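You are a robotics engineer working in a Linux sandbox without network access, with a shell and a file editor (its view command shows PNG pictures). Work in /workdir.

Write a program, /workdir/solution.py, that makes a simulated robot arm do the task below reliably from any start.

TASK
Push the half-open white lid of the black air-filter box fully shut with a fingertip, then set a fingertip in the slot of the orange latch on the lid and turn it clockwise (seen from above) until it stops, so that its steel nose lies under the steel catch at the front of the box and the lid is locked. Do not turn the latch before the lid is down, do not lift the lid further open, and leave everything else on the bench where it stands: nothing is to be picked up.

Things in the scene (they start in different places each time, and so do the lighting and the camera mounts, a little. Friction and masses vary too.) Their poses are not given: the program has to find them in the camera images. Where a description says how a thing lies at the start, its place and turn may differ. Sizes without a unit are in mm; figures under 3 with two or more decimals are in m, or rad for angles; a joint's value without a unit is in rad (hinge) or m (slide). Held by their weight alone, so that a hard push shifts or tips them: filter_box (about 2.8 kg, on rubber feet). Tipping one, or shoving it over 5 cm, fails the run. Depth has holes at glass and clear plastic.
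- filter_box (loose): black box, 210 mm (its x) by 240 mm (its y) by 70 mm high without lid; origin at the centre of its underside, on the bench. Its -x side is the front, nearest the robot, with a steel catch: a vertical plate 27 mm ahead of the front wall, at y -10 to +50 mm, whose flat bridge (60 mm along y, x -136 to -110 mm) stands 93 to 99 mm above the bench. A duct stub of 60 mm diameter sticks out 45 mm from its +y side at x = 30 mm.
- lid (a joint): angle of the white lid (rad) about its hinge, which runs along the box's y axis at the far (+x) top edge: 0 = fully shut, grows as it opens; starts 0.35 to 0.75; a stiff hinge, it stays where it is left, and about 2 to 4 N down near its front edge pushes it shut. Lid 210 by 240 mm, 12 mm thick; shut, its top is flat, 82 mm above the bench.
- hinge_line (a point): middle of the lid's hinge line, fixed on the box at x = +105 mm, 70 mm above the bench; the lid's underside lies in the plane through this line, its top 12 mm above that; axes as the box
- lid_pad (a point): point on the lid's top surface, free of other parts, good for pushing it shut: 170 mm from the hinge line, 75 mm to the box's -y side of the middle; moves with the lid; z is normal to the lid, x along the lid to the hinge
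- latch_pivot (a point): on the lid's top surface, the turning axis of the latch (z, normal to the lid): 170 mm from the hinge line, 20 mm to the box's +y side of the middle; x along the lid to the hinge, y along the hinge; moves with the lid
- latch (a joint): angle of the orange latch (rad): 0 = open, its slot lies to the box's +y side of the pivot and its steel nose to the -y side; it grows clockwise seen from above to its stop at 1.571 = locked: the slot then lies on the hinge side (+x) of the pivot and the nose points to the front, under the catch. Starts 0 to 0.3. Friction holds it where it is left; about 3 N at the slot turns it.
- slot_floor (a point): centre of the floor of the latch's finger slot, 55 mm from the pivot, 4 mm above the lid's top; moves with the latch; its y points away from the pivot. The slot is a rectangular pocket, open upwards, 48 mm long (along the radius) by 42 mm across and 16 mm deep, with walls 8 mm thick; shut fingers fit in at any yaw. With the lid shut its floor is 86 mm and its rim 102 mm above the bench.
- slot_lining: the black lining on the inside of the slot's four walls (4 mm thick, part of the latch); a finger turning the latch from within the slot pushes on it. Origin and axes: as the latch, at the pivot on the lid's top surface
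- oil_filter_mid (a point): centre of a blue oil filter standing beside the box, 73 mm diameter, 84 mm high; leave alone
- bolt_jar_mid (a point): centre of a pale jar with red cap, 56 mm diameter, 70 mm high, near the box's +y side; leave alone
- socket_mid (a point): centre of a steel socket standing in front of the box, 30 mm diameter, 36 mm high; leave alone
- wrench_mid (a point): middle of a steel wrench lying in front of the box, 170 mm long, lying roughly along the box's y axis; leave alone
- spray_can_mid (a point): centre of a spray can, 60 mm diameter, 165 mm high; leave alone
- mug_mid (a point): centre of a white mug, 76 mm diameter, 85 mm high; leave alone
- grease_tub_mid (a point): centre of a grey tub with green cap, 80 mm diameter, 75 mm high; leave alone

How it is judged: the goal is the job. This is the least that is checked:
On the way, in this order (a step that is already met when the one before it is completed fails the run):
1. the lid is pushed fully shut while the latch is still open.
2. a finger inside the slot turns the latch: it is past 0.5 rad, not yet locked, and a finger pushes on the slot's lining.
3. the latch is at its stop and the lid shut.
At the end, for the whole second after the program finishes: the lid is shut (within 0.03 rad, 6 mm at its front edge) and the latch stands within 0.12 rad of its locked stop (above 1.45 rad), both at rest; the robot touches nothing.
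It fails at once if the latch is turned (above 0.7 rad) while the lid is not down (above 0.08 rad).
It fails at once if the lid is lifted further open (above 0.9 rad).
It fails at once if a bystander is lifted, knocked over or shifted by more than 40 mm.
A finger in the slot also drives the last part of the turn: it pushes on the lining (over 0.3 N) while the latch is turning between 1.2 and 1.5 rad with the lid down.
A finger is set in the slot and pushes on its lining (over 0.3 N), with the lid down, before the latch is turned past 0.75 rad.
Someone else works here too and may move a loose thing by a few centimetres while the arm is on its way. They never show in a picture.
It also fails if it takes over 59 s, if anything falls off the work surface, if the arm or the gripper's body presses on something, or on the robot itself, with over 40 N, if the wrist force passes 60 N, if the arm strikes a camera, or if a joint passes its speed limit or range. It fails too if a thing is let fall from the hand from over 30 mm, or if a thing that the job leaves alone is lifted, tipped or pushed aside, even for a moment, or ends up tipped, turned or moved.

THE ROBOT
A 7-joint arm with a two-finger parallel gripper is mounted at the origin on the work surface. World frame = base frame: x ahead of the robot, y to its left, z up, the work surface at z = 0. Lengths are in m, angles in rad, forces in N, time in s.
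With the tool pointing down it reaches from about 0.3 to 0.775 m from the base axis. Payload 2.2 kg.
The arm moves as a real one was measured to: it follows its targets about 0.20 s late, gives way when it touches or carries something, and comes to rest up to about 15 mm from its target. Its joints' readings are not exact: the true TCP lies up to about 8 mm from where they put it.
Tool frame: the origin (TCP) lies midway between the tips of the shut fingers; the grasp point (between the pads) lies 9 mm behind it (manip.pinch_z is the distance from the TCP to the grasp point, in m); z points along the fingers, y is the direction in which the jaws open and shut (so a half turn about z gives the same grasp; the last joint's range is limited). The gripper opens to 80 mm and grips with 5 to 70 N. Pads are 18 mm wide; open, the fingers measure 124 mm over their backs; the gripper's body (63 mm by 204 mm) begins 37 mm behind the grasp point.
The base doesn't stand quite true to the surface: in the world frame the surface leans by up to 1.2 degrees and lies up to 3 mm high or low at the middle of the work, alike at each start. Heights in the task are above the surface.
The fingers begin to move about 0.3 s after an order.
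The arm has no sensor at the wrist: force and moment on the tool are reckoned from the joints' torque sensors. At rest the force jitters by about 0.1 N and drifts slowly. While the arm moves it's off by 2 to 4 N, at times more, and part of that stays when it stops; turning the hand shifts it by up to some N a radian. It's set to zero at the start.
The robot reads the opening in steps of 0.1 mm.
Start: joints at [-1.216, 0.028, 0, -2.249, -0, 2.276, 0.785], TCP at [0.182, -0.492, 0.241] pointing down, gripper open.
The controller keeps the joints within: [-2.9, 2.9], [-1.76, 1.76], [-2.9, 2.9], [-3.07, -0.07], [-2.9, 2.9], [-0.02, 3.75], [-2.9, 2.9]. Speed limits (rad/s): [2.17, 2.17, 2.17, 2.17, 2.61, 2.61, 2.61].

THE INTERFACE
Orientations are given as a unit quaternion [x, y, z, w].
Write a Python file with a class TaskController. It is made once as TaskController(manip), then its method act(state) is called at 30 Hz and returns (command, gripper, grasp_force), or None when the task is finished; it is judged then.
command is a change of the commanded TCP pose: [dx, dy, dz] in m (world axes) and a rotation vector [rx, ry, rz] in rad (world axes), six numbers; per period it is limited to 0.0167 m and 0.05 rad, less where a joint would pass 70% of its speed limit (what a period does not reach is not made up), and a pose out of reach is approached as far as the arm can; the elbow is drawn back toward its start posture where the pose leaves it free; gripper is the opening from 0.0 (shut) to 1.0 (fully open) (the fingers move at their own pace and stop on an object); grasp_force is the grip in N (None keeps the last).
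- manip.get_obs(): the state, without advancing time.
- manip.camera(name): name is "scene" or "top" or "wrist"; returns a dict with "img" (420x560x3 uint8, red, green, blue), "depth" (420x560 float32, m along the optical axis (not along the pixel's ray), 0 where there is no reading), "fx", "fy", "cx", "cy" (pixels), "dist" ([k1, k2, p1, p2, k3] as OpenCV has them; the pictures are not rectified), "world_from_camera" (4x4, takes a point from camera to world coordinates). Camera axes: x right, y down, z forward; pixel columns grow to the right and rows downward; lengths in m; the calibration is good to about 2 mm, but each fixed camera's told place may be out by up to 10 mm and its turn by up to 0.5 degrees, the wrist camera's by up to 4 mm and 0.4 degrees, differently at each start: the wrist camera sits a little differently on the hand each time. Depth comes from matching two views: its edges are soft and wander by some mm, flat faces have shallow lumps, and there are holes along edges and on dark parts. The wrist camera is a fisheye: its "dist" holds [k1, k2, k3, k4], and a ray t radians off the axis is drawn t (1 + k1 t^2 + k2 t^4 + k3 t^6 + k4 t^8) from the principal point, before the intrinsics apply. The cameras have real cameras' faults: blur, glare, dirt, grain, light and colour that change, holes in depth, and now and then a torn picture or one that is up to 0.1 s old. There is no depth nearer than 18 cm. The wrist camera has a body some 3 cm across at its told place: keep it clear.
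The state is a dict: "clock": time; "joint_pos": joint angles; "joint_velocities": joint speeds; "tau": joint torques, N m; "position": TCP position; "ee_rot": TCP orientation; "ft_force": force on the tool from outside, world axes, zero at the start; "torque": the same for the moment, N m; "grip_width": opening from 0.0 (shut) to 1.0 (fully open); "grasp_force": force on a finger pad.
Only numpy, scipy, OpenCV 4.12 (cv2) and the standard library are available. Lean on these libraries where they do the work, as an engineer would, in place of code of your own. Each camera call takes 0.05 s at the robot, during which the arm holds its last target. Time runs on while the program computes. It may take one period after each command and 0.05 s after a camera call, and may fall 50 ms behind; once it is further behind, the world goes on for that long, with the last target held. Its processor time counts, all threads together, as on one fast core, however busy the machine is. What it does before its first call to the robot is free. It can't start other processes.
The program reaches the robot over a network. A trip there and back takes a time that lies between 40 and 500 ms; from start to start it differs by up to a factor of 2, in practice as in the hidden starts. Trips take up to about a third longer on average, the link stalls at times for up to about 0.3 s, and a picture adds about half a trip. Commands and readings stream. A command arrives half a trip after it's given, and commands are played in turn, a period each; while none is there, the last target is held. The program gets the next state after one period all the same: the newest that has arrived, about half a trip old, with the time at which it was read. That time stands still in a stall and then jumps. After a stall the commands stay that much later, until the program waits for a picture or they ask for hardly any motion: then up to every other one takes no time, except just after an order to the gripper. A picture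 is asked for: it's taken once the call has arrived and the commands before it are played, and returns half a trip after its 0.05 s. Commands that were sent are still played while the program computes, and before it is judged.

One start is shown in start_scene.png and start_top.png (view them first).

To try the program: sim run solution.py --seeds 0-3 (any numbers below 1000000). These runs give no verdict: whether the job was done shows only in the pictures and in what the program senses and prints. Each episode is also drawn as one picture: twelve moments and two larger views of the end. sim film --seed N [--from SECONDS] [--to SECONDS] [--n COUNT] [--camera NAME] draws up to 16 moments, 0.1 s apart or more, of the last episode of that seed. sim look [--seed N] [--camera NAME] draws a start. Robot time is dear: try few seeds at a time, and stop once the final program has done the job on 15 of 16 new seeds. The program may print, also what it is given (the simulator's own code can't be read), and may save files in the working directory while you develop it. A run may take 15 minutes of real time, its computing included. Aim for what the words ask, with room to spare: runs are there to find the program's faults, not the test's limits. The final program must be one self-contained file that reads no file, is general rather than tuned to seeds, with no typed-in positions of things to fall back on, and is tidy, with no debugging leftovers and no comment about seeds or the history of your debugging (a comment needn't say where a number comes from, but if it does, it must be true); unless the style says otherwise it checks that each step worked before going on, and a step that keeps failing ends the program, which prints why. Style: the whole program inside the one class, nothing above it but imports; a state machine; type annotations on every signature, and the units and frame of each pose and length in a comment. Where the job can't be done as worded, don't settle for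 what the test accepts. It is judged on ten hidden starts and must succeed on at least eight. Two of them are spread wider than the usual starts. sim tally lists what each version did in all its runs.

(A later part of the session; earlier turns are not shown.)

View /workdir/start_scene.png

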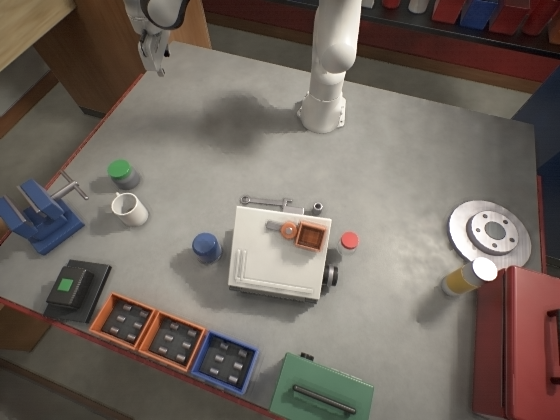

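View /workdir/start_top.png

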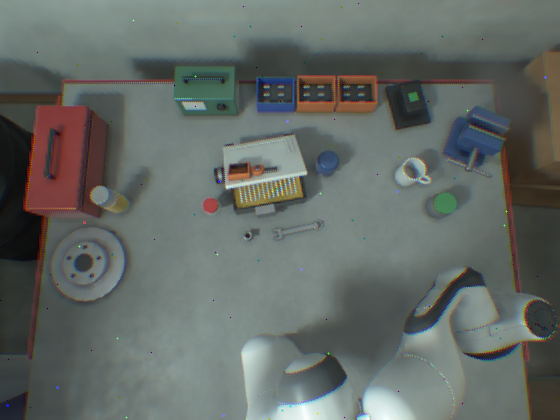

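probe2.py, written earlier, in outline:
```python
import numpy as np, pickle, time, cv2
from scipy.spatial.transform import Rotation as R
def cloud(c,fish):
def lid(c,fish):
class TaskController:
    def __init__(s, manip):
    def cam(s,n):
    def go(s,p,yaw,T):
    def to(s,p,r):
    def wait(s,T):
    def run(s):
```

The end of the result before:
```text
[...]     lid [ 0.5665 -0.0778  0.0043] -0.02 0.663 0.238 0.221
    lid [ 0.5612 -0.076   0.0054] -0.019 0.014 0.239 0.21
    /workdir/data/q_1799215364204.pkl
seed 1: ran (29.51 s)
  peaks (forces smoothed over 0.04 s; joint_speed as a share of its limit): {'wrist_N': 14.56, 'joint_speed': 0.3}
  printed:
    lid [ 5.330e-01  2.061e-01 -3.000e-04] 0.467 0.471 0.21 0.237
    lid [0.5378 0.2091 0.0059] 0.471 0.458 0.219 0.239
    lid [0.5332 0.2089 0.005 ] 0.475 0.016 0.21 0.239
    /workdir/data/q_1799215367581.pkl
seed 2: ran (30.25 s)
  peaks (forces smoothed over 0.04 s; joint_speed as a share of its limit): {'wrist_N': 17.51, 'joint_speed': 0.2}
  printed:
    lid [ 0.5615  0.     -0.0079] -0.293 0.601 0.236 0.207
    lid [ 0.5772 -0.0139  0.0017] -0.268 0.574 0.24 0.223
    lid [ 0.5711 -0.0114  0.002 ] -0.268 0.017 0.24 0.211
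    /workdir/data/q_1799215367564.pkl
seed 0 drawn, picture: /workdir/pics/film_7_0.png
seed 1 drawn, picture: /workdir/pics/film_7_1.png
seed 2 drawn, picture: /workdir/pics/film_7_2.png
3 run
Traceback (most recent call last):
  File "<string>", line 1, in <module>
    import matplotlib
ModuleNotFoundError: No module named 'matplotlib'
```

```bash
cd /workdir; cat > v3.py <<'E'
import pickle,glob,numpy as np,cv2
from scipy.spatial.transform import Rotation as R
np.set_printoptions(precision=1,suppress=True,linewidth=200)
fs=sorted(glob.glob('data/q_*.pkl'))
cols=[]
for f in fs:
    log,pics=pickle.load(open(f,'rb'))
    cols.append(np.vstack([c['img'][...,::-1] for n,c,s in pics if n=='wrist'][:5]))
    if f!=fs[1]:
      print(f)
      for i,(st,p,q) in enumerate(log):
        if i%8==0: print(i,'%.2f'%st['clock'],p*1000,(st['position']-p)*1000,np.degrees((R.from_quat(st['ee_rot'])*R.from_quat(q).inv()).as_rotvec()),st['ft_force'])
cv2.imwrite('pics/a.png',np.hstack(cols))
E
python v3.py
```

View /workdir/pics/a.png

```text
data/q_1799215364204.pkl
0 0.00 [ 182.3 -492.2  240.7] [ 0.   0.  -0.3] [ 0.  0. -0.] [0. 0. 0.]
8 0.47 [ 182.3 -492.2  262. ] [  0.   -0.  -21.6] [0. 0. 0.] [-0.1  0.   0.1]
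16 0.72 [ 182.3 -492.2  300.3] [  0.2  -0.6 -58.3] [-0. -0. -0.] [-0.2  0.5 -1.4]
24 0.97 [ 182.3 -492.2  333. ] [  0.9  -2.6 -64.5] [-0.1 -0.  -0. ] [ 0.4  0.4 -1.4]
32 1.27 [ 183.5 -490.8  340.4] [ -0.4  -3.6 -27.5] [-0.4 -0.2 -0.2] [ 0.6 -0.2 -0.3]
40 1.52 [ 197.5 -474.9  340.5] [-14.6 -18.8  -6.1] [-0.6 -0.2 -2.8] [ 0.1  0.9 -0.5]
48 1.79 [ 224.7 -443.9  340.7] [-35.5 -45.7  -5.4] [-0.3 -0.1 -6.9] [-0.7  0.7 -1.5]
56 2.02 [ 262.  -401.5  340.9] [-51.8 -72.6  -5.5] [ -0.1   0.1 -10.8] [-0.8  1.4 -2.5]
64 2.32 [ 306.3 -351.   341.3] [-59.1 -84.   -4.8] [ -0.3   0.6 -12.6] [-3.5  0.7 -0.7]
72 2.59 [ 354.4 -296.2  341.6] [-63.7 -88.9  -4.1] [ -0.4   0.7 -13.6] [-2.9  0.1 -1. ]
80 2.86 [ 403.4 -240.4  342. ] [-65.8 -89.1  -3.7] [ -0.6   0.5 -14.1] [-5.5 -1.  -0.8]
88 3.12 [ 450.  -187.3  342.3] [-65.7 -83.4  -4.1] [ -0.7   0.5 -13.7] [-4.6 -1.4 -2.3]
96 3.40 [ 491.2 -140.4  342.6] [-66.2 -69.   -3.4] [ -1.2   0.3 -12.3] [-8.5 -1.2 -0.3]
104 3.67 [ 523.8 -103.3  342.8] [-58.3 -54.4  -1.5] [ -1.   -0.2 -10.4] [-8.5 -1.8 -1.5]
112 3.92 [544.8 -79.4 343. ] [-43.4 -36.5  -1.9] [-0.  -0.7 -7.9] [-9.4 -1.8 -0.7]
120 4.20 [551.1 -72.2 343. ] [-20.6 -13.1  -2.7] [ 0.2 -1.  -4. ] [-8.8 -1.5 -0.6]
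128 4.46 [551.1 -72.2 343. ] [-5.5  2.6 -3.5] [ 0.3 -0.9 -1.5] [-8.7 -2.9 -2.2]
136 4.72 [551.1 -72.2 343. ] [-2.3  2.9 -3.7] [ 0.5 -0.8 -1.1] [-9.6 -3.  -1.3]
144 4.98 [551.1 -72.2 343. ] [-2.3  2.1 -3.4] [ 0.5 -0.8 -1.1] [-9.5 -2.9 -1.7]
152 5.26 [551.1 -72.2 343. ] [-2.3  2.5 -3.4] [ 0.5 -0.8 -1.1] [-9.6 -3.2 -1.5]
160 6.36 [550.8 -74.9 339.4] [-2.   5.2  0.3] [ 0.5 -0.8 -1.1] [-9.4 -3.1 -1.6]
168 6.64 [549.6 -88.4 321.9] [-0.8 17.9 17.3] [ 0.5 -0.7 -1.4] [-9.5 -2.6 -1.2]
176 6.92 [ 547.7 -108.2  295.9] [-0.1 28.5 34.9] [ 0.7  0.1 -1.6] [-9.9 -0.8  0.2]
184 7.18 [ 545.7 -129.1  268.6] [ 1.4 30.3 39.5] [ 0.8  0.5 -1.8] [-9.1 -1.1  0.4]
192 7.42 [ 544.1 -145.6  247.1] [ 1.5 28.3 35. ] [ 0.8  0.6 -1.7] [-8.5 -3.  -1.2]
200 7.71 [ 543.4 -152.3  238.3] [ 0.4 16.2 17.1] [ 0.8  0.6 -1.4] [-7.2 -1.3 -1.2]
208 7.98 [ 543.4 -152.3  238.3] [-0.4  5.1  1.7] [ 0.8  0.6 -1.1] [-7.5 -2.3 -0.5]
216 8.24 [ 543.4 -152.3  238.3] [-0.2  3.6 -0.2] [ 0.8  0.6 -1.1] [-7.3 -1.6  0.1]
224 8.49 [ 543.4 -152.3  238.3] [-0.3  3.1 -0.1] [ 0.8  0.6 -1.1] [-7.3 -1.7  0. ]
232 8.78 [ 543.4 -152.3  238.3] [-0.5  2.1 -0.1] [ 0.8  0.6 -1.1] [-7.2 -1.6 -0.3]
240 9.58 [ 543.4 -152.3  235.9] [-0.5  2.   2.2] [ 0.7  0.6 -1. ] [-7.5 -1.7 -0.1]
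248 9.86 [ 543.4 -152.3  220.7] [-0.5  1.9 17.4] [ 0.7  0.6 -1. ] [-7.5 -1.8  0.2]
256 10.10 [ 543.4 -152.3  201.3] [-0.7  2.  30.8] [ 0.7  0.5 -1.1] [-7.9 -2.1  1.6]
264 10.39 [ 543.4 -152.3  189. ] [-1.1  2.2 22. ] [ 0.7  0.5 -1.1] [-8.5 -2.8  0.4]
272 10.64 [ 539.9 -152.2  184.3] [2.5 2.1 9.8] [ 0.8  0.6 -1.1] [-8.2 -3.1  0.5]
280 10.92 [ 534.5 -152.1  177.6] [ 8.2  1.8 11.3] [ 0.8  0.5 -1.1] [-8.8 -2.1  3.2]
288 11.17 [ 529.5 -152.   170.6] [ 9.6  1.7 12.9] [ 0.7  0.5 -1.1] [-9.2 -2.7  1.3]
296 11.44 [ 524.8 -151.9  163.3] [ 8.5  1.7 12.3] [ 0.7  0.6 -1. ] [-9.8 -2.7  0.3]
304 11.72 [ 520.4 -151.9  155.9] [ 7.5  1.9 12.5] [ 0.7  0.6 -1. ] [-8.5 -2.4  0.4]
312 11.99 [ 516.5 -151.8  148.2] [ 6.7  2.1 13.1] [ 0.6  0.5 -1. ] [-7.2 -2.5 -0.4]
320 12.25 [ 513.  -151.7  140.3] [ 6.   2.2 13.5] [ 0.6  0.5 -1. ] [-7.9 -2.  -0.2]
328 12.51 [ 509.8 -151.7  132.3] [ 5.3  2.3 13.9] [ 0.6  0.5 -1. ] [-7.7 -1.7  0.2]
336 12.79 [ 507.1 -151.6  124.1] [ 4.3  2.2 13.5] [ 0.6  0.5 -1. ] [-7.4 -1.1 -0. ]
344 13.03 [ 504.8 -151.6  115.8] [ 3.8  2.1 14.4] [ 0.6  0.6 -1. ] [-7.2 -2.6  0.6]
352 13.31 [ 502.9 -151.5  107.4] [ 2.9  2.  14.3] [ 0.6  0.6 -1. ] [-8.2 -3.5  0.3]
360 13.58 [ 501.4 -151.5   98.9] [ 2.1  1.9 14.2] [ 0.6  0.6 -1. ] [-9.4 -2.9  0.7]
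368 13.86 [ 500.4 -151.5   90.3] [ 1.3  1.8 14. ] [ 0.6  0.6 -1. ] [-8.9 -3.   0.8]
376 14.09 [ 499.8 -151.5   81.7] [ 0.8  1.8 15.2] [ 0.6  0.6 -1. ] [-9.9 -2.2  0.6]
384 14.38 [ 499.7 -151.5   73.1] [ 0.   1.8 14.4] [ 0.6  0.6 -1. ] [-9.9 -2.8  0.8]
392 14.65 [ 499.7 -151.5   70.9] [-0.1  1.7 14.4] [ 0.6  0.5 -1. ] [-13.8  -1.9  10.4]
400 14.92 [ 499.7 -151.5   70.9] [-0.1  1.7 14.3] [ 0.5  0.4 -1. ] [-15.2  -1.4  13.7]
408 15.18 [ 499.7 -151.5   70.9] [-0.1  1.7 14.3] [ 0.5  0.4 -1. ] [-15.3  -1.3  13.7]
416 15.45 [ 499.7 -151.5   70.9] [-0.1  1.7 14.3] [ 0.5  0.4 -1. ] [-15.3  -1.3  13.8]
424 16.24 [ 499.7 -151.5   72. ] [-0.1  1.7 13.2] [ 0.5  0.4 -1. ] [-15.3  -1.4  13.8]
432 16.51 [ 499.7 -151.5   91.7] [-0.1  1.7 -6.4] [ 0.5  0.4 -1. ] [-15.1  -1.3  12.7]
440 16.78 [ 499.7 -151.5  122.8] [ -0.    1.7 -37.2] [ 0.5  0.4 -1. ] [-13.1  -2.1   4. ]
448 17.05 [ 499.7 -151.5  147.1] [  2.5   0.7 -52.3] [ 0.3 -0.2 -1. ] [-9.1 -3.3 -0.9]
456 17.30 [ 500.5 -149.1  153.9] [  3.1  -2.3 -30.1] [ 0.2 -0.5 -0.9] [-8.9 -3.4 -1.7]
464 17.58 [ 506.3 -133.2  174.3] [ -2.8 -18.1 -28.3] [ 0.1 -0.6 -0.9] [-9.9 -5.8 -3.3]
472 17.85 [ 515.3 -108.   206.5] [-11.2 -36.9 -53.9] [ 0.1 -0.4 -0.2] [-10.7  -4.   -3.6]
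480 18.08 [525.1 -80.6 241.6] [-14.5 -48.1 -67.8] [ 0.2 -0.3  0.6] [-8.2 -3.3 -0.9]
488 18.37 [533.2 -58.  270.4] [-11.7 -40.9 -58.5] [ 0.2 -0.5  0.8] [-9.5 -5.8 -1.3]
496 18.62 [537.1 -47.3 284.1] [ -7.4 -26.4 -39.3] [ 0.1 -0.5  0.8] [-9.6 -3.7 -1.3]
504 18.90 [537.1 -47.2 284.3] [ -0.7  -6.5 -12.8] [ 0.1 -0.6  0.8] [-8.1 -4.2 -1.6]
512 19.16 [537.1 -47.2 284.3] [ 1.2 -1.4 -5.9] [ 0.1 -0.5  0.8] [-7.7 -4.7 -1.8]
520 19.44 [537.1 -47.2 284.3] [ 1.  -1.4 -6. ] [ 0.1 -0.5  0.8] [-7.9 -4.6 -1.9]
528 19.69 [537.1 -47.2 284.3] [ 1. -1. -6.] [ 0.1 -0.5  0.8] [-7.7 -4.4 -1.6]
536 20.77 [536.7 -46.6 283.3] [ 1.4 -1.6 -5. ] [ 0.1 -0.5  0.8] [-7.6 -4.3 -1.5]
544 21.05 [532.4 -40.1 272.4] [ 5.7 -8.   5.8] [ 0.1 -0.5  0.8] [-7.7 -4.5 -1.5]
552 21.32 [525.  -29.  253.9] [ 12.  -15.5  22.6] [ 0.1 -0.3  0.8] [-8.  -3.7  0. ]
560 21.58 [516.7 -16.6 233.1] [ 12.3 -19.   30.5] [0.2 0.7 0.8] [-7.7 -2.9 -0.8]
568 21.83 [509.6  -5.9 215.3] [ 11.4 -18.6  29.2] [0.2 0.8 0.8] [-7.7 -2.1  0.1]
576 22.12 [505.8  -0.2 205.8] [  6.4 -12.3  17.4] [0.2 0.9 0.7] [-8.9 -2.9 -0. ]
584 22.39 [505.7   0.1 205.4] [ 0.6 -4.2  3.8] [0.2 0.9 0.7] [-8.9 -2.1 -0.4]
592 22.65 [505.7   0.1 205.4] [-0.8 -2.6  1. ] [0.2 0.8 0.7] [-8.5 -2.6 -0.1]
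600 22.93 [505.7   0.1 205.4] [-0.7 -2.   0.9] [0.2 0.8 0.7] [-8.4 -2.5 -0.2]
608 23.18 [505.7   0.1 205.4] [-0.7 -1.3  1. ] [0.2 0.8 0.7] [-8.7 -2.9 -0.4]
616 23.87 [505.7   0.1 205. ] [-0.7 -1.   1.3] [0.2 0.8 0.7] [-8.8 -3.  -0.4]
624 24.06 [505.7   0.1 196.5] [-0.7 -0.9  9.8] [0.2 0.8 0.8] [-8.7 -3.  -0.5]
632 24.38 [505.7   0.1 180.7] [-1.1 -1.  24.1] [0.2 0.7 0.7] [-8.4 -3.4  0.2]
640 24.67 [505.7   0.1 162.3] [-1.1 -0.9 38.8] [0.2 0.6 0.7] [-9.3 -2.4  1. ]
648 24.93 [505.7   0.1 145.9] [-1.7 -0.8 41.3] [0.2 0.6 0.7] [-10.2  -2.4   0.5]
656 25.21 [505.7   0.1 136.2] [-1.9 -0.7 31. ] [0.3 0.7 0.7] [-9.6 -2.8 -1. ]
664 25.46 [505.7   0.1 135.4] [-1.8 -0.6 15.6] [0.4 0.7 0.7] [-8.8 -2.9 -0.4]
672 25.70 [505.7   0.1 135.4] [-1.5 -0.5  4.4] [0.4 0.8 0.6] [-9.1 -3.7  1.3]
680 25.98 [505.7   0.1 135.4] [-1.4 -0.5  0.5] [0.4 0.8 0.6] [-9.3 -3.3  2. ]
688 26.26 [505.7   0.1 135.4] [-1.3 -0.5  0.6] [0.4 0.8 0.7] [-9.3 -3.3  1.9]
696 26.52 [505.7   0.1 135.4] [-1.2 -0.5  0.6] [0.4 0.8 0.7] [-9.4 -3.4  1.9]
data/q_1799215367581.pkl
0 0.00 [ 182.3 -492.2  240.7] [ 0.   0.  -0.3] [ 0.  0. -0.] [0. 0. 0.]
8 0.50 [ 182.3 -492.2  262. ] [ -0.   -0.  -21.6] [ 0.  0. -0.] [0.  0.1 0.1]
16 0.78 [ 182.3 -492.2  300.3] [  0.1  -0.2 -59.6] [0. 0. 0.] [-0.1  0.5 -0.7]
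24 1.04 [ 182.3 -492.2  333. ] [  0.8  -2.2 -71.7] [-0. -0. -0.] [-0.2  0.4  0.1]
32 1.29 [ 183.5 -489.9  340.4] [ -0.2  -4.9 -39.5] [-0.3 -0.1 -0.3] [0.6 1.5 1.2]
40 1.57 [ 196.8 -463.4  340.3] [-13.9 -30.3  -7.9] [-0.6 -0.2 -4. ] [1.  1.1 1.2]
48 1.84 [ 222.6 -412.   340.3] [-36.  -78.1  -4.7] [ -0.3  -0.1 -10.5] [-1.2 -0.1  0.5]
56 2.11 [ 258.1 -341.4  340.2] [ -50.1 -121.6   -5.5] [  0.    0.3 -15.9] [ 0.6 -0.4 -0.3]
64 2.34 [ 300.2 -257.5  340.1] [ -64.4 -157.5   -4.2] [ -0.1   0.8 -20.7] [ 0.7  1.7 -0.8]
72 2.64 [ 346.  -166.3  340. ] [ -65.  -162.5   -2.5] [ -0.1   0.9 -21.8] [1.5 2.3 0. ]
80 2.91 [392.5 -73.6 339.9] [ -67.8 -164.1   -1.7] [ -0.4   0.8 -22.7] [ 0.9  3.  -0.3]
88 3.15 [436.8  14.6 339.8] [ -73.2 -165.2   -1.2] [ -0.8   0.3 -23.3] [ 3.   5.6 -0.3]
96 3.44 [476.   92.6 339.8] [ -76.9 -140.4   -1.8] [ -1.3   0.2 -19.8] [1.6 5.6 0.9]
104 3.69 [507.  154.4 339.7] [ -73.9 -121.9    1.3] [ -0.9  -0.5 -17. ] [ 1.7  6.6 -1.8]
112 3.98 [526.9 194.1 339.7] [-56.5 -84.6   1.6] [ -0.2  -0.4 -11.3] [0.7 7.8 0. ]
120 4.22 [533.  206.1 339.7] [-33.8 -44.9   0.6] [ 0.1 -0.5 -5.5] [ 1.3  8.  -1.2]
128 4.49 [533.  206.1 339.7] [-12.1  -8.4  -2.3] [ 0.6 -0.7 -0.7] [ 0.5  8.  -1. ]
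136 4.78 [533.  206.1 339.7] [-3.6 -0.1 -4.2] [ 0.9 -0.4  0.3] [-0.3  8.6 -0.1]
144 5.03 [533.  206.1 339.7] [-2.5 -0.7 -3.5] [ 0.9 -0.4  0.2] [-0.1  8.3  0.1]
152 5.29 [533.  206.1 339.7] [-2.4 -0.5 -3.6] [ 0.8 -0.4  0.2] [-0.1  8.6  0.3]
160 6.66 [533.  203.3 335.3] [-2.1  2.1  0.6] [ 0.6 -0.4  0.1] [-0.8  8.7  0.7]
168 6.91 [533.2 189.3 313.8] [-2.3 15.8 22. ] [ 0.6 -0.4  0.1] [-0.8  8.9  0.6]
176 7.18 [533.6 168.8 282.1] [-1.7 30.1 47.4] [ 0.4  0.2 -0.6] [-0.3  9.3  1. ]
184 7.44 [533.9 147.1 248.8] [-1.1 36.2 57. ] [ 0.3  0.8 -1.2] [-0.7  8.9  0.6]
192 7.72 [534.2 130.1 222.5] [-0.6 32.8 51.2] [ 0.3  0.9 -1.2] [2.3 9.2 1.7]
200 7.98 [534.3 123.1 211.9] [-1.  19.6 30.2] [ 0.4  1.  -1.3] [3.  7.7 2. ]
208 8.26 [534.3 123.1 211.9] [-1.3  4.5  6.1] [ 0.5  1.  -1.2] [1.3 9.4 1.2]
216 8.52 [534.3 123.1 211.9] [-1.2  0.2 -0.1] [ 0.5  1.  -1.2] [1.  9.  1.7]
224 8.78 [534.3 123.1 211.9] [-1.2  1.3 -0.1] [ 0.4  0.9 -1.1] [0.8 9.  1.4]
232 9.02 [534.3 123.1 211.9] [-1.2  1.1 -0.2] [ 0.3  0.9 -1.1] [0.7 8.9 1.4]
240 10.07 [534.3 123.1 209.4] [-1.   0.7  2.1] [ 0.2  0.9 -1. ] [0.7 9.  1.6]
248 10.32 [534.3 123.1 194.3] [-1.   0.7 17.3] [ 0.2  0.8 -1. ] [0.7 9.  1.7]
256 10.59 [534.3 123.1 174.8] [-1.3  0.6 32.2] [ 0.2  0.7 -1. ] [1.4 9.3 2. ]
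264 10.87 [534.3 123.1 162.5] [-2.1  0.6 25.7] [ 0.3  0.7 -1. ] [2.7 9.2 1.7]
272 11.10 [532.6 122.3 158.4] [-0.4  1.6 12.8] [ 0.3  0.8 -1.1] [ 2.4  9.8 -0.1]
280 11.40 [529.9 120.9 152.9] [2.6 2.9 9.9] [ 0.3  0.9 -1.1] [1.6 8.2 2.1]
288 11.67 [527.5 119.7 147.2] [ 3.4  3.4 12.7] [ 0.3  0.7 -1.1] [2.3 8.  1.4]
296 11.92 [525.3 118.5 141.5] [ 3.1  3.4 13.3] [ 0.3  0.7 -1. ] [2.1 7.9 0.8]
304 12.19 [523.2 117.5 135.6] [ 2.4  3.2 12.9] [ 0.2  0.7 -1. ] [2.  7.8 1.4]
312 12.46 [521.3 116.5 129.7] [ 2.   3.1 13.4] [ 0.2  0.7 -1. ] [1.2 7.8 2.7]
320 12.72 [519.7 115.7 123.7] [ 1.6  3.  14. ] [ 0.2  0.7 -1. ] [0.4 8.8 3.6]
328 13.00 [518.2 114.9 117.7] [ 1.   2.8 13.7] [ 0.1  0.8 -1. ] [0.8 8.4 3. ]
336 13.25 [516.9 114.3 111.6] [ 0.6  2.7 14.1] [ 0.1  0.8 -0.9] [0.7 9.2 3.2]
344 13.53 [515.8 113.8 105.4] [ 0.2  2.4 13.9] [ 0.1  0.8 -0.9] [1.3 9.4 3.5]
352 13.80 [515.  113.3  99.2] [-0.2  2.2 13.7] [ 0.1  0.8 -0.9] [1.7 9.6 1.9]
360 14.07 [514.3 113.   92.9] [-0.6  2.  13.7] [ 0.1  0.8 -0.9] [ 0.9 10.1  1.8]
368 14.28 [513.9 112.7  86.7] [-0.8  1.8 14.9] [ 0.1  0.8 -0.9] [ 0.7 10.3  1.8]
376 14.60 [513.6 112.6  80.4] [-1.2  1.5 13.8] [ 0.1  0.8 -0.9] [ 0.8 10.5  1.1]
384 14.87 [513.6 112.6  74.1] [-1.6  1.2 13.8] [ 0.1  0.8 -0.9] [ 0.5 10.6  1.3]
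392 15.12 [513.6 112.6  72.6] [-1.7  1.2 14. ] [ 0.1  0.8 -0.9] [-3.3  9.8  9.4]
400 15.40 [513.6 112.6  72.6] [-1.7  1.2 13.9] [ 0.1  0.7 -0.9] [-5.2  9.5 13.4]
408 15.67 [513.6 112.6  72.6] [-1.7  1.2 13.9] [ 0.1  0.7 -0.9] [-5.3  9.4 13.5]
416 15.93 [513.6 112.6  72.6] [-1.7  1.2 13.9] [ 0.1  0.7 -0.9] [-5.4  9.4 13.5]
424 16.88 [513.6 112.6  73.6] [-1.8  1.2 12.9] [ 0.   0.7 -0.9] [-5.5  9.3 13.6]
432 17.15 [513.6 112.6  93.3] [-1.7  1.2 -6.9] [ 0.   0.7 -0.9] [-5.5  9.4 13.6]
440 17.40 [513.6 112.6 124.4] [ -1.6   1.2 -37.7] [ 0.   0.6 -0.9] [-3.6  9.7  5.2]
448 17.68 [513.6 112.6 148.7] [  1.2   0.8 -54.4] [ 0.1  0.  -0.8] [ 0.3 10.  -2.2]
456 17.93 [513.2 115.  155.5] [  3.5  -1.7 -33.7] [ 0.1 -0.4 -0.8] [ 0.5 10.7  0.2]
464 18.22 [510.8 131.8 175.9] [  5.8 -18.6 -29.6] [ 0.1 -0.6 -0.8] [0.9 7.7 0.8]
472 18.47 [506.9 158.3 208.2] [  7.8 -41.2 -56.1] [ 0.  -0.4 -0.3] [ 0.5  6.8 -0.1]
480 18.75 [502.6 187.1 243.2] [ 10.  -50.6 -67.7] [-0.  -0.3  0.7] [ 2.2  6.9 -1.2]
488 18.98 [499.2 210.8 272. ] [ 10.1 -49.5 -66.5] [ 0.  -0.4  0.9] [2.2 6.8 0. ]
496 19.27 [497.5 222.1 285.7] [  6.3 -28.9 -40.2] [ 0.  -0.5  0.9] [ 2.6  7.6 -0.8]
504 19.54 [497.5 222.2 285.9] [  2.9  -8.7 -14.4] [-0.  -0.6  0.9] [ 1.5  7.3 -1.1]
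512 19.82 [497.5 222.2 285.9] [ 2.1 -2.  -5.8] [-0.  -0.6  0.9] [ 0.5  7.4 -0.9]
520 20.08 [497.5 222.2 285.9] [ 1.8 -2.1 -5.9] [-0.1 -0.6  0.9] [ 0.5  7.1 -1.1]
528 20.33 [497.5 222.2 285.9] [ 1.7 -1.8 -5.9] [-0.1 -0.5  0.9] [ 0.5  7.1 -1.3]
536 21.70 [496.9 222.6 284.9] [ 2.3 -2.1 -4.9] [-0.1 -0.6  0.9] [ 0.5  6.8 -1. ]
544 21.97 [490.1 226.3 273.7] [ 9.1 -5.8  6.2] [-0.1 -0.6  0.9] [ 0.5  6.9 -1.1]
552 22.20 [478.5 232.7 254.8] [ 19.7 -10.7  24.9] [-0.1 -0.5  0.8] [ 0.9  6.5 -0.4]
560 22.49 [465.6 239.9 233.4] [ 21.6 -13.4  34.5] [-0.5  0.4  0.8] [1.4 8.  1.4]
568 22.77 [454.4 246.  215.2] [ 20.  -13.1  32.2] [-0.6  0.6  0.8] [2.3 9.1 1.2]
576 23.01 [448.5 249.3 205.4] [ 14.7 -10.6  23. ] [-0.6  0.6  0.8] [ 1.2 10.3  1.9]
584 23.28 [448.2 249.5 205. ] [ 4.7 -5.5  6.9] [-0.6  0.7  0.8] [ 2.  10.1  1.7]
592 23.56 [448.2 249.5 205. ] [ 0.4 -3.4  0.6] [-0.5  0.7  0.8] [2.1 9.9 1.1]
600 23.82 [448.2 249.5 205. ] [ 0.4 -3.1  0.6] [-0.5  0.6  0.8] [2.3 9.8 1.4]
608 24.10 [448.2 249.5 205. ] [ 0.1 -2.5  0.7] [-0.5  0.6  0.9] [2.1 9.5 0.8]
616 24.71 [448.2 249.5 204.6] [ 0.1 -2.4  1. ] [-0.5  0.6  0.9] [2.1 9.8 0.8]
624 25.00 [448.2 249.5 196.1] [ 0.1 -2.4  9.5] [-0.5  0.6  0.9] [2.1 9.7 0.9]
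632 25.27 [448.2 249.5 180.3] [-0.  -2.4 23.6] [-0.5  0.5  0.9] [ 1.9 10.3  1.7]
640 25.52 [448.2 249.5 161.9] [-0.6 -2.6 31.6] [-0.4  0.5  0.9] [ 1.6 10.2  0.8]
648 25.79 [448.2 249.5 145.5] [-0.8 -2.5 32.2] [-0.4  0.6  0.9] [ 2.4 10.   1.1]
656 26.05 [448.2 249.5 135.9] [-1.  -2.5 24.5] [-0.3  0.6  0.8] [2.8 8.6 0.4]
664 26.33 [448.2 249.5 135. ] [-0.9 -2.3  8.7] [-0.3  0.7  0.8] [ 2.4  9.2 -0.4]
672 26.59 [448.2 249.5 135. ] [-0.7 -2.2  1.1] [-0.3  0.7  0.8] [ 1.6  8.6 -0.7]
680 26.80 [448.2 249.5 135. ] [-0.6 -2.1  0.6] [-0.3  0.7  0.8] [ 1.7  8.2 -0.1]
688 27.13 [448.2 249.5 135. ] [-0.6 -2.1  0.6] [-0.3  0.7  0.8] [ 1.8  8.2 -0.2]
696 27.39 [448.2 249.5 135. ] [-0.5 -2.1  0.6] [-0.3  0.7  0.8] [ 1.7  8.3 -0.4]
```

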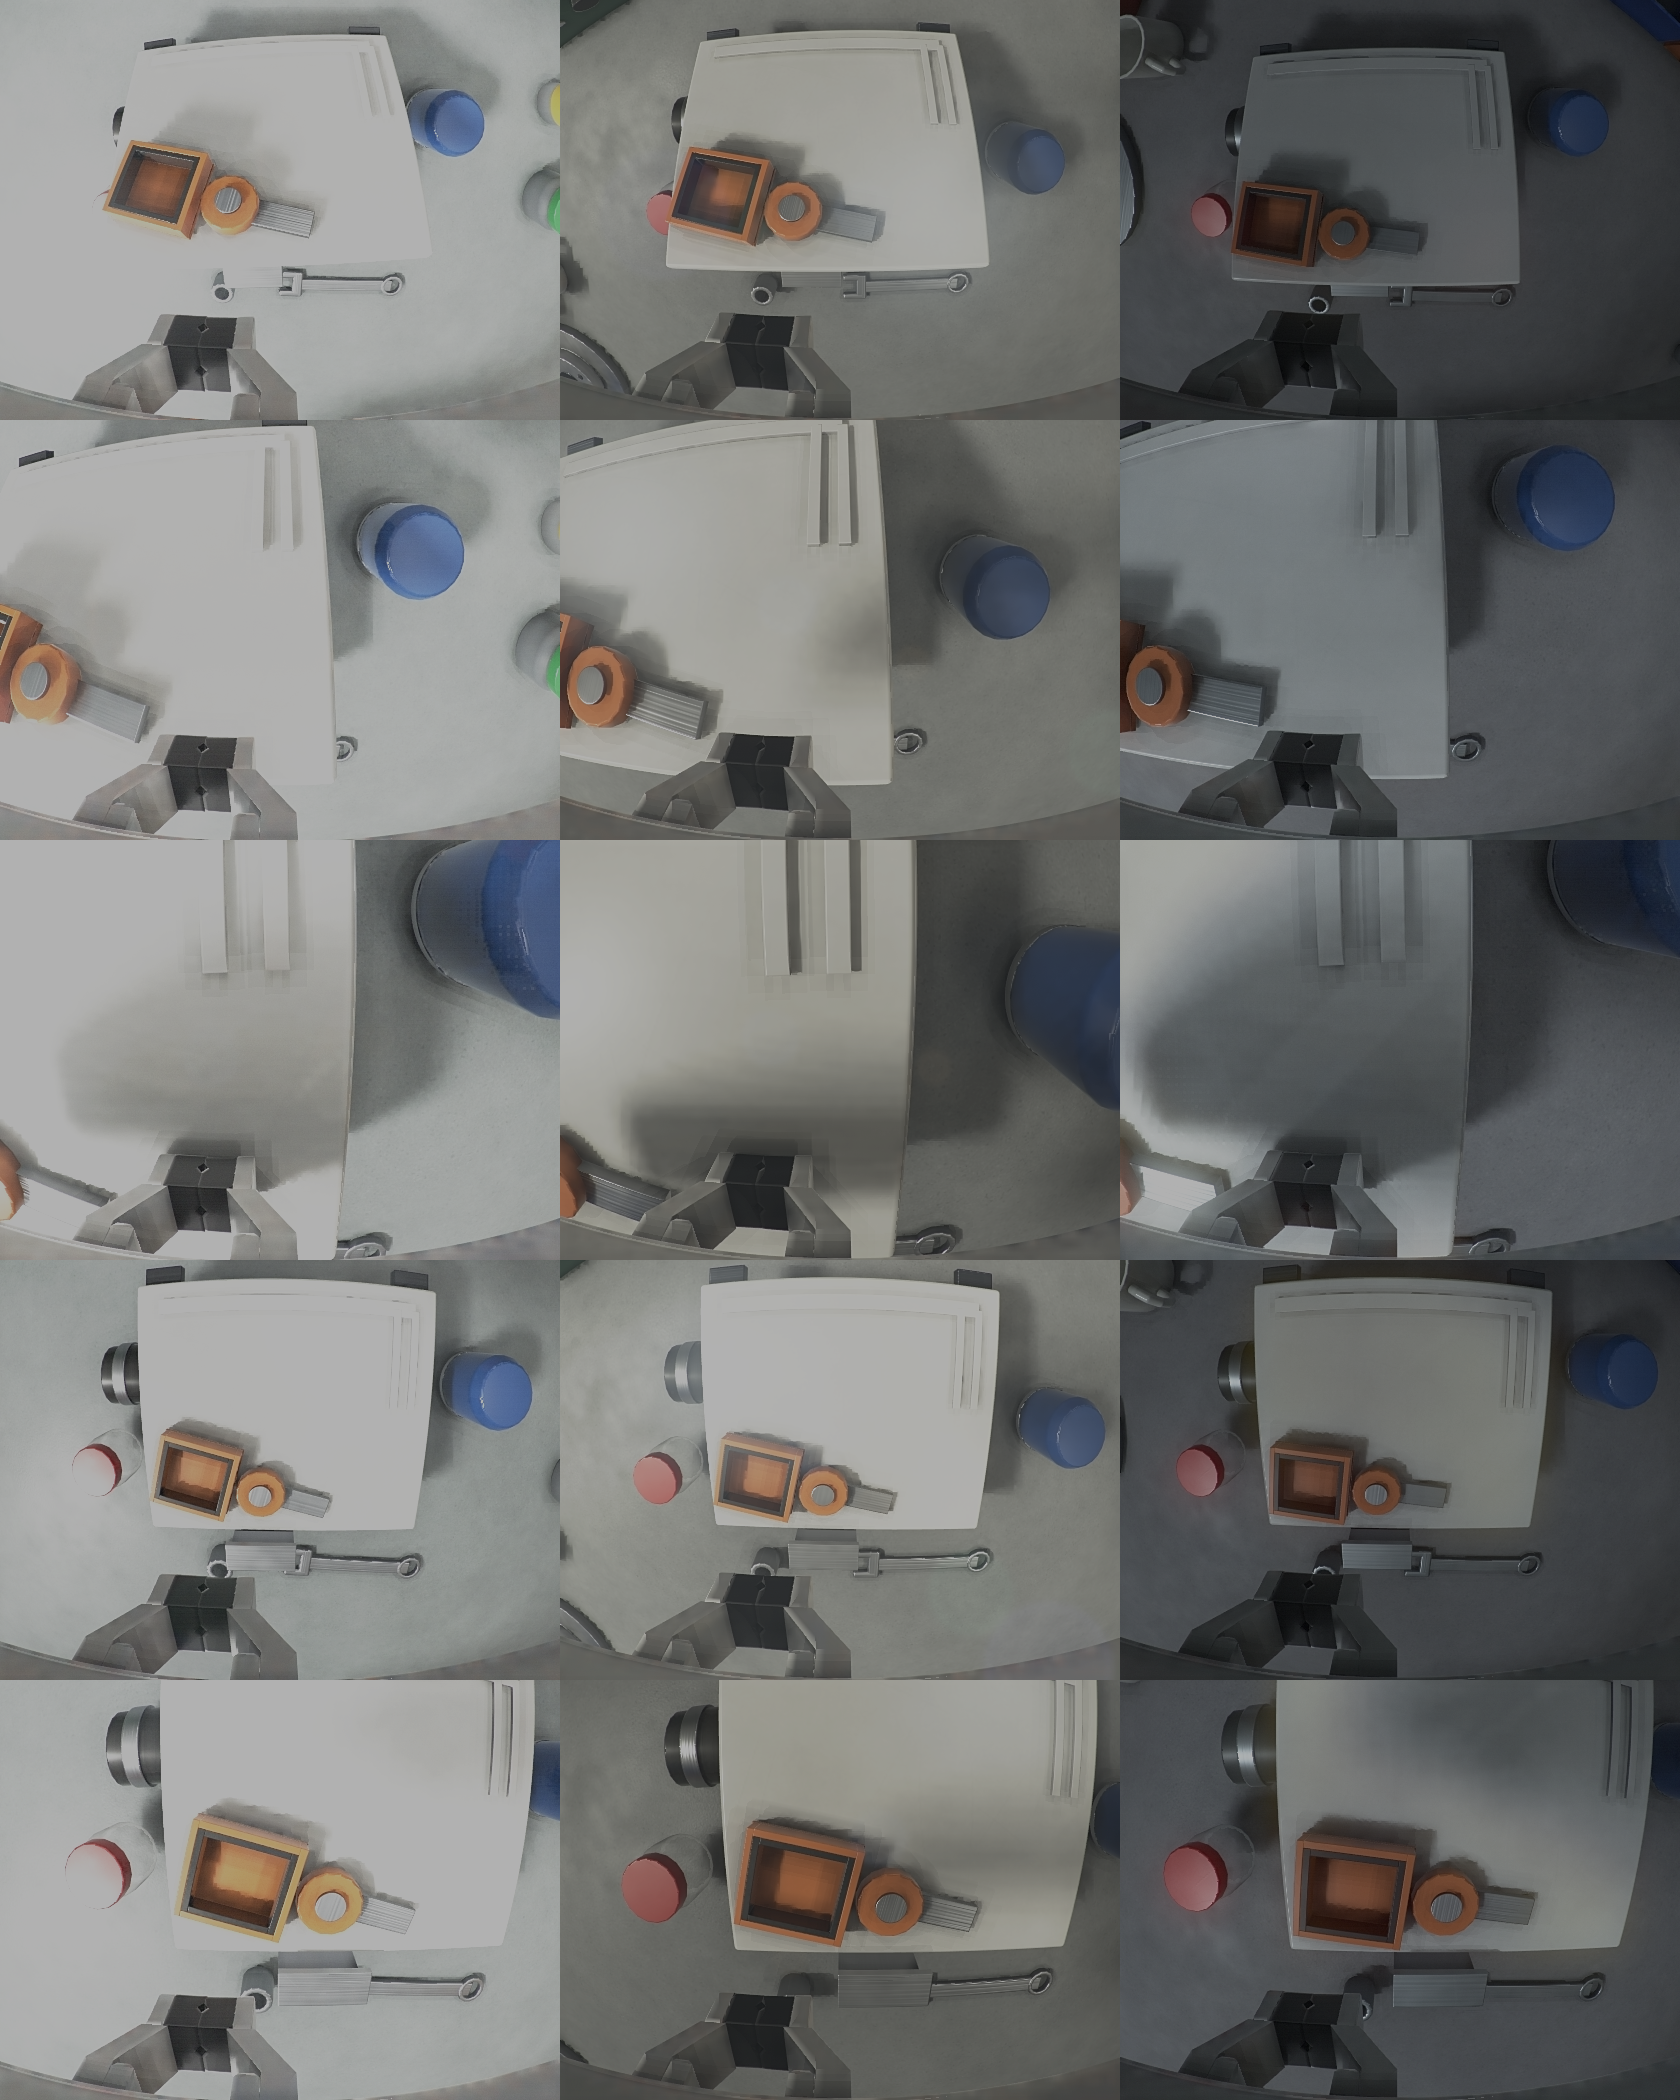

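```bash
cd /workdir; cat > v4.py <<'E'
import pickle,glob,numpy as np,cv2
from probe2 import *
fs=sorted(glob.glob('data/q_*.pkl'))
cols=[]
def proj(c,P):
    T=c['world_from_camera'];Q=(P-T[:3,3])@T[:3,:3]
    K=np.array([[c['fx'],0,c['cx']],[0,c['fy'],c['cy']],[0,0,1]])
    return cv2.fisheye.distortPoints((Q[...,:2]/Q[...,2:]).reshape(-1,1,2),K,c['dist']).reshape(P.shape[:-1]+(2,)).astype(np.float32)
for f in fs:
    log,pics=pickle.load(open(f,'rb'))
    W=[c for n,c,s in pics if n=='wrist'];S=[c for n,c,s in pics if n=='scene']
    print(f);lid(S[0],False);lid(S[1],False);lid(S[4],False)
    o,yaw,th=lid(W[3],True)
    gx,gy=np.meshgrid(np.arange(-140,140),np.arange(-105,105),indexing='xy')
    ims=[]
    for k in (3,4,5):
        P=o+R.from_euler('z',yaw).apply(np.c_[(-.065-gy.ravel()*.0005),(.04-gx.ravel()*.0005),np.full(gx.size,.102)]).reshape(gx.shape+(3,))
        m=proj(W[k],P);im=cv2.resize(cv2.remap(W[k]['img'][...,::-1],m,None,cv2.INTER_LINEAR),None,fx=2,fy=2)
        cv2.drawMarker(im,(280+80,210),(0,255,0));ims.append(im)
    C=cloud(W[3],True);B=(C-o)@R.from_euler('z',yaw).as_matrix();r=np.hypot(B[...,0]+.065,B[...,1]-.02)
    print([round(np.median(B[...,2][(r>a)&(r<a+.004)&(W[3]['depth']>0)])-.082,4) for a in np.arange(0,.028,.004)])
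    cols.append(np.vstack(ims+[W[5]['img'][...,::-1],S[5]['img'][...,::-1]]))
cv2.imwrite('pics/a.png',np.hstack(cols))
E
python v4.py
```

View /workdir/pics/a.png

```text
data/q_1799215364204.pkl
lid [ 0.5511 -0.0722  0.003 ] -0.05 0.688 0.234 0.212
lid [ 0.5512 -0.0731  0.0029] -0.028 0.689 0.236 0.215
lid [ 0.5523 -0.071   0.006 ] -0.049 0.013 0.235 0.201
lid [ 0.5612 -0.076   0.0054] -0.019 0.014 0.239 0.21
[np.float64(0.0178), np.float64(0.0176), np.float64(0.0157), np.float64(0.0147), np.float64(0.0141), np.float64(0.0033), np.float64(0.0018)]
data/q_1799215367564.pkl
lid [ 0.5615  0.     -0.0079] -0.293 0.601 0.236 0.207
lid [ 5.614e-01 -5.000e-04 -7.600e-03] -0.277 0.598 0.235 0.21
lid [ 0.564  -0.0006 -0.0072] -0.292 0.009 0.237 0.204
lid [ 0.5711 -0.0114  0.002 ] -0.268 0.017 0.24 0.211
[np.float64(0.0176), np.float64(0.0175), np.float64(0.0154), np.float64(0.0146), np.float64(0.0141), np.float64(0.0032), np.float64(0.0016)]
data/q_1799215367581.pkl
lid [ 5.330e-01  2.061e-01 -3.000e-04] 0.467 0.471 0.21 0.237
lid [ 0.5331  0.2045 -0.    ] 0.453 0.47 0.206 0.234
lid [ 0.5328  0.2052 -0.0008] 0.447 0.011 0.204 0.236
lid [0.5332 0.2089 0.005 ] 0.475 0.016 0.21 0.239
[np.float64(0.0178), np.float64(0.0177), np.float64(0.0155), np.float64(0.0148), np.float64(0.0139), np.float64(0.0037), np.float64(0.0018)]
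```

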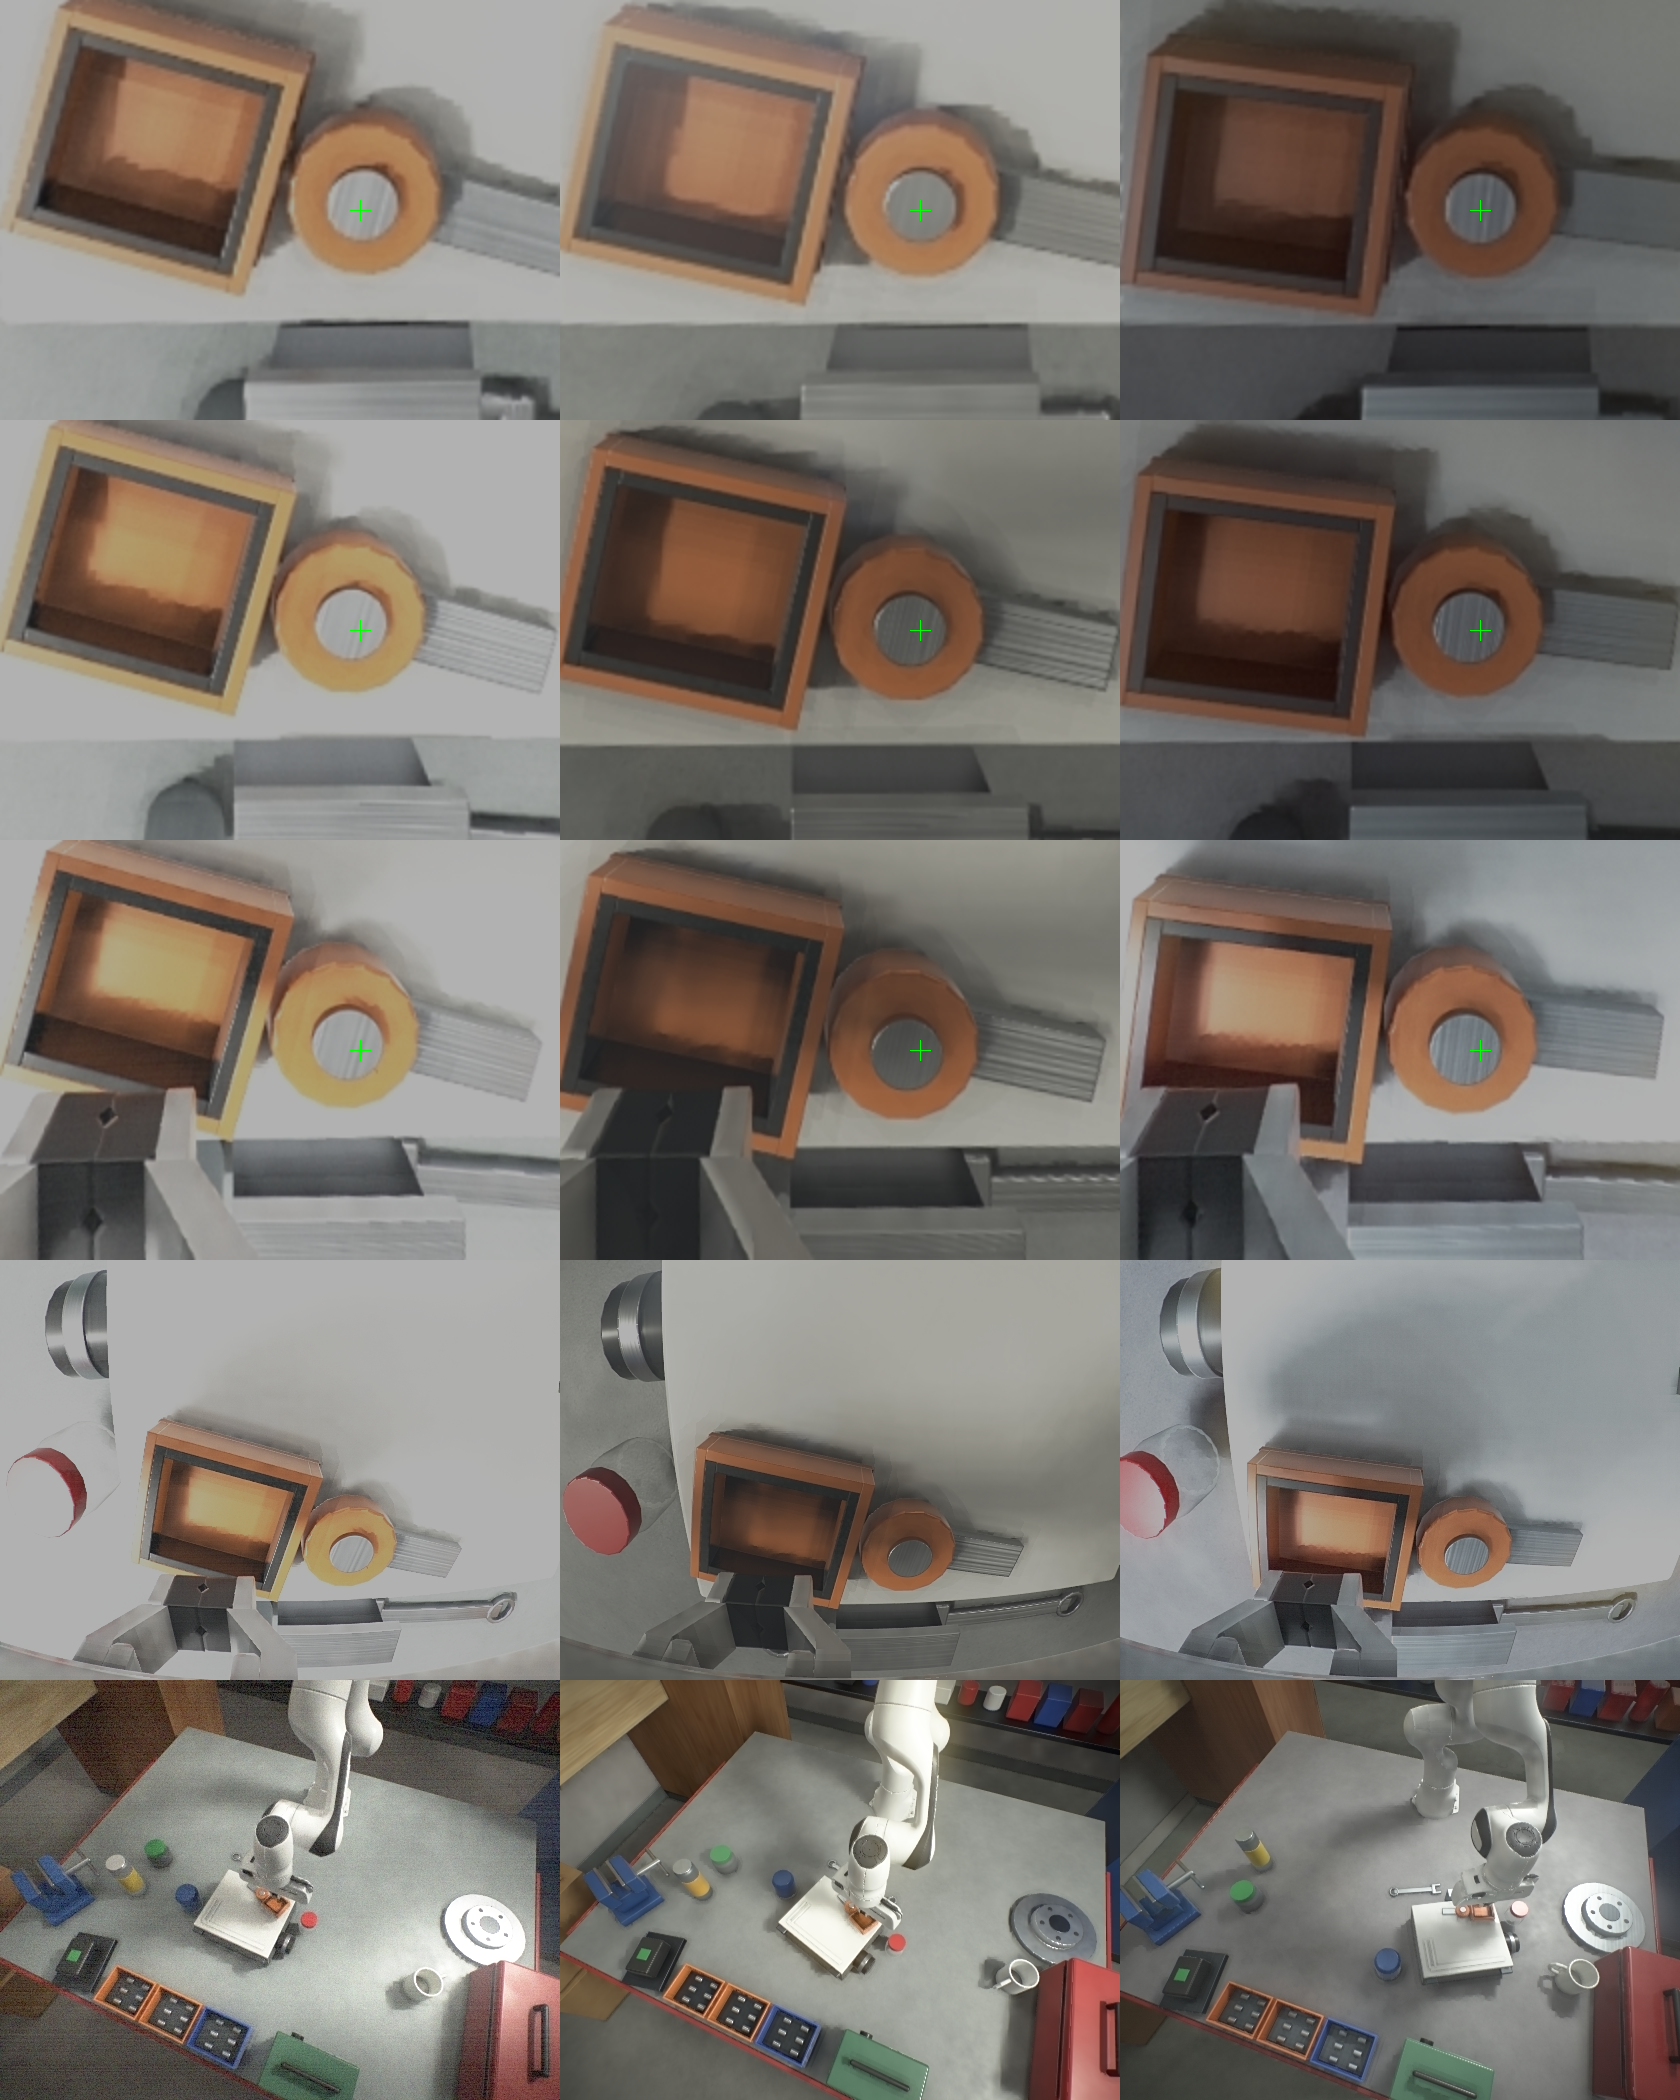

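```bash
cd /workdir; for s in $(seq 10 29); do sim look --seed $s --camera top; done; ls pics
```

```text
picture: /workdir/pics/look_1.png
picture: /workdir/pics/look_2.png
picture: /workdir/pics/look_3.png
picture: /workdir/pics/look_4.png
picture: /workdir/pics/look_5.png
picture: /workdir/pics/look_6.png
picture: /workdir/pics/look_7.png
picture: /workdir/pics/look_8.png
picture: /workdir/pics/look_9.png
picture: /workdir/pics/look_10.png
picture: /workdir/pics/look_11.png
picture: /workdir/pics/look_12.png
picture: /workdir/pics/look_13.png
picture: /workdir/pics/look_14.png
picture: /workdir/pics/look_15.png
picture: /workdir/pics/look_16.png
picture: /workdir/pics/look_17.png
picture: /workdir/pics/look_18.png
picture: /workdir/pics/look_19.png
picture: /workdir/pics/look_20.png
a.png
d.png
film_4_0.png
film_4_1.png
film_4_2.png
film_4_3.png
film_7_0.png
film_7_1.png
film_7_2.png
look_1.png
look_10.png
look_11.png
look_12.png
look_13.png
look_14.png
look_15.png
look_16.png
look_17.png
look_18.png
look_19.png
look_2.png
look_20.png
look_3.png
look_4.png
look_5.png
look_6.png
look_7.png
look_8.png
look_9.png
```

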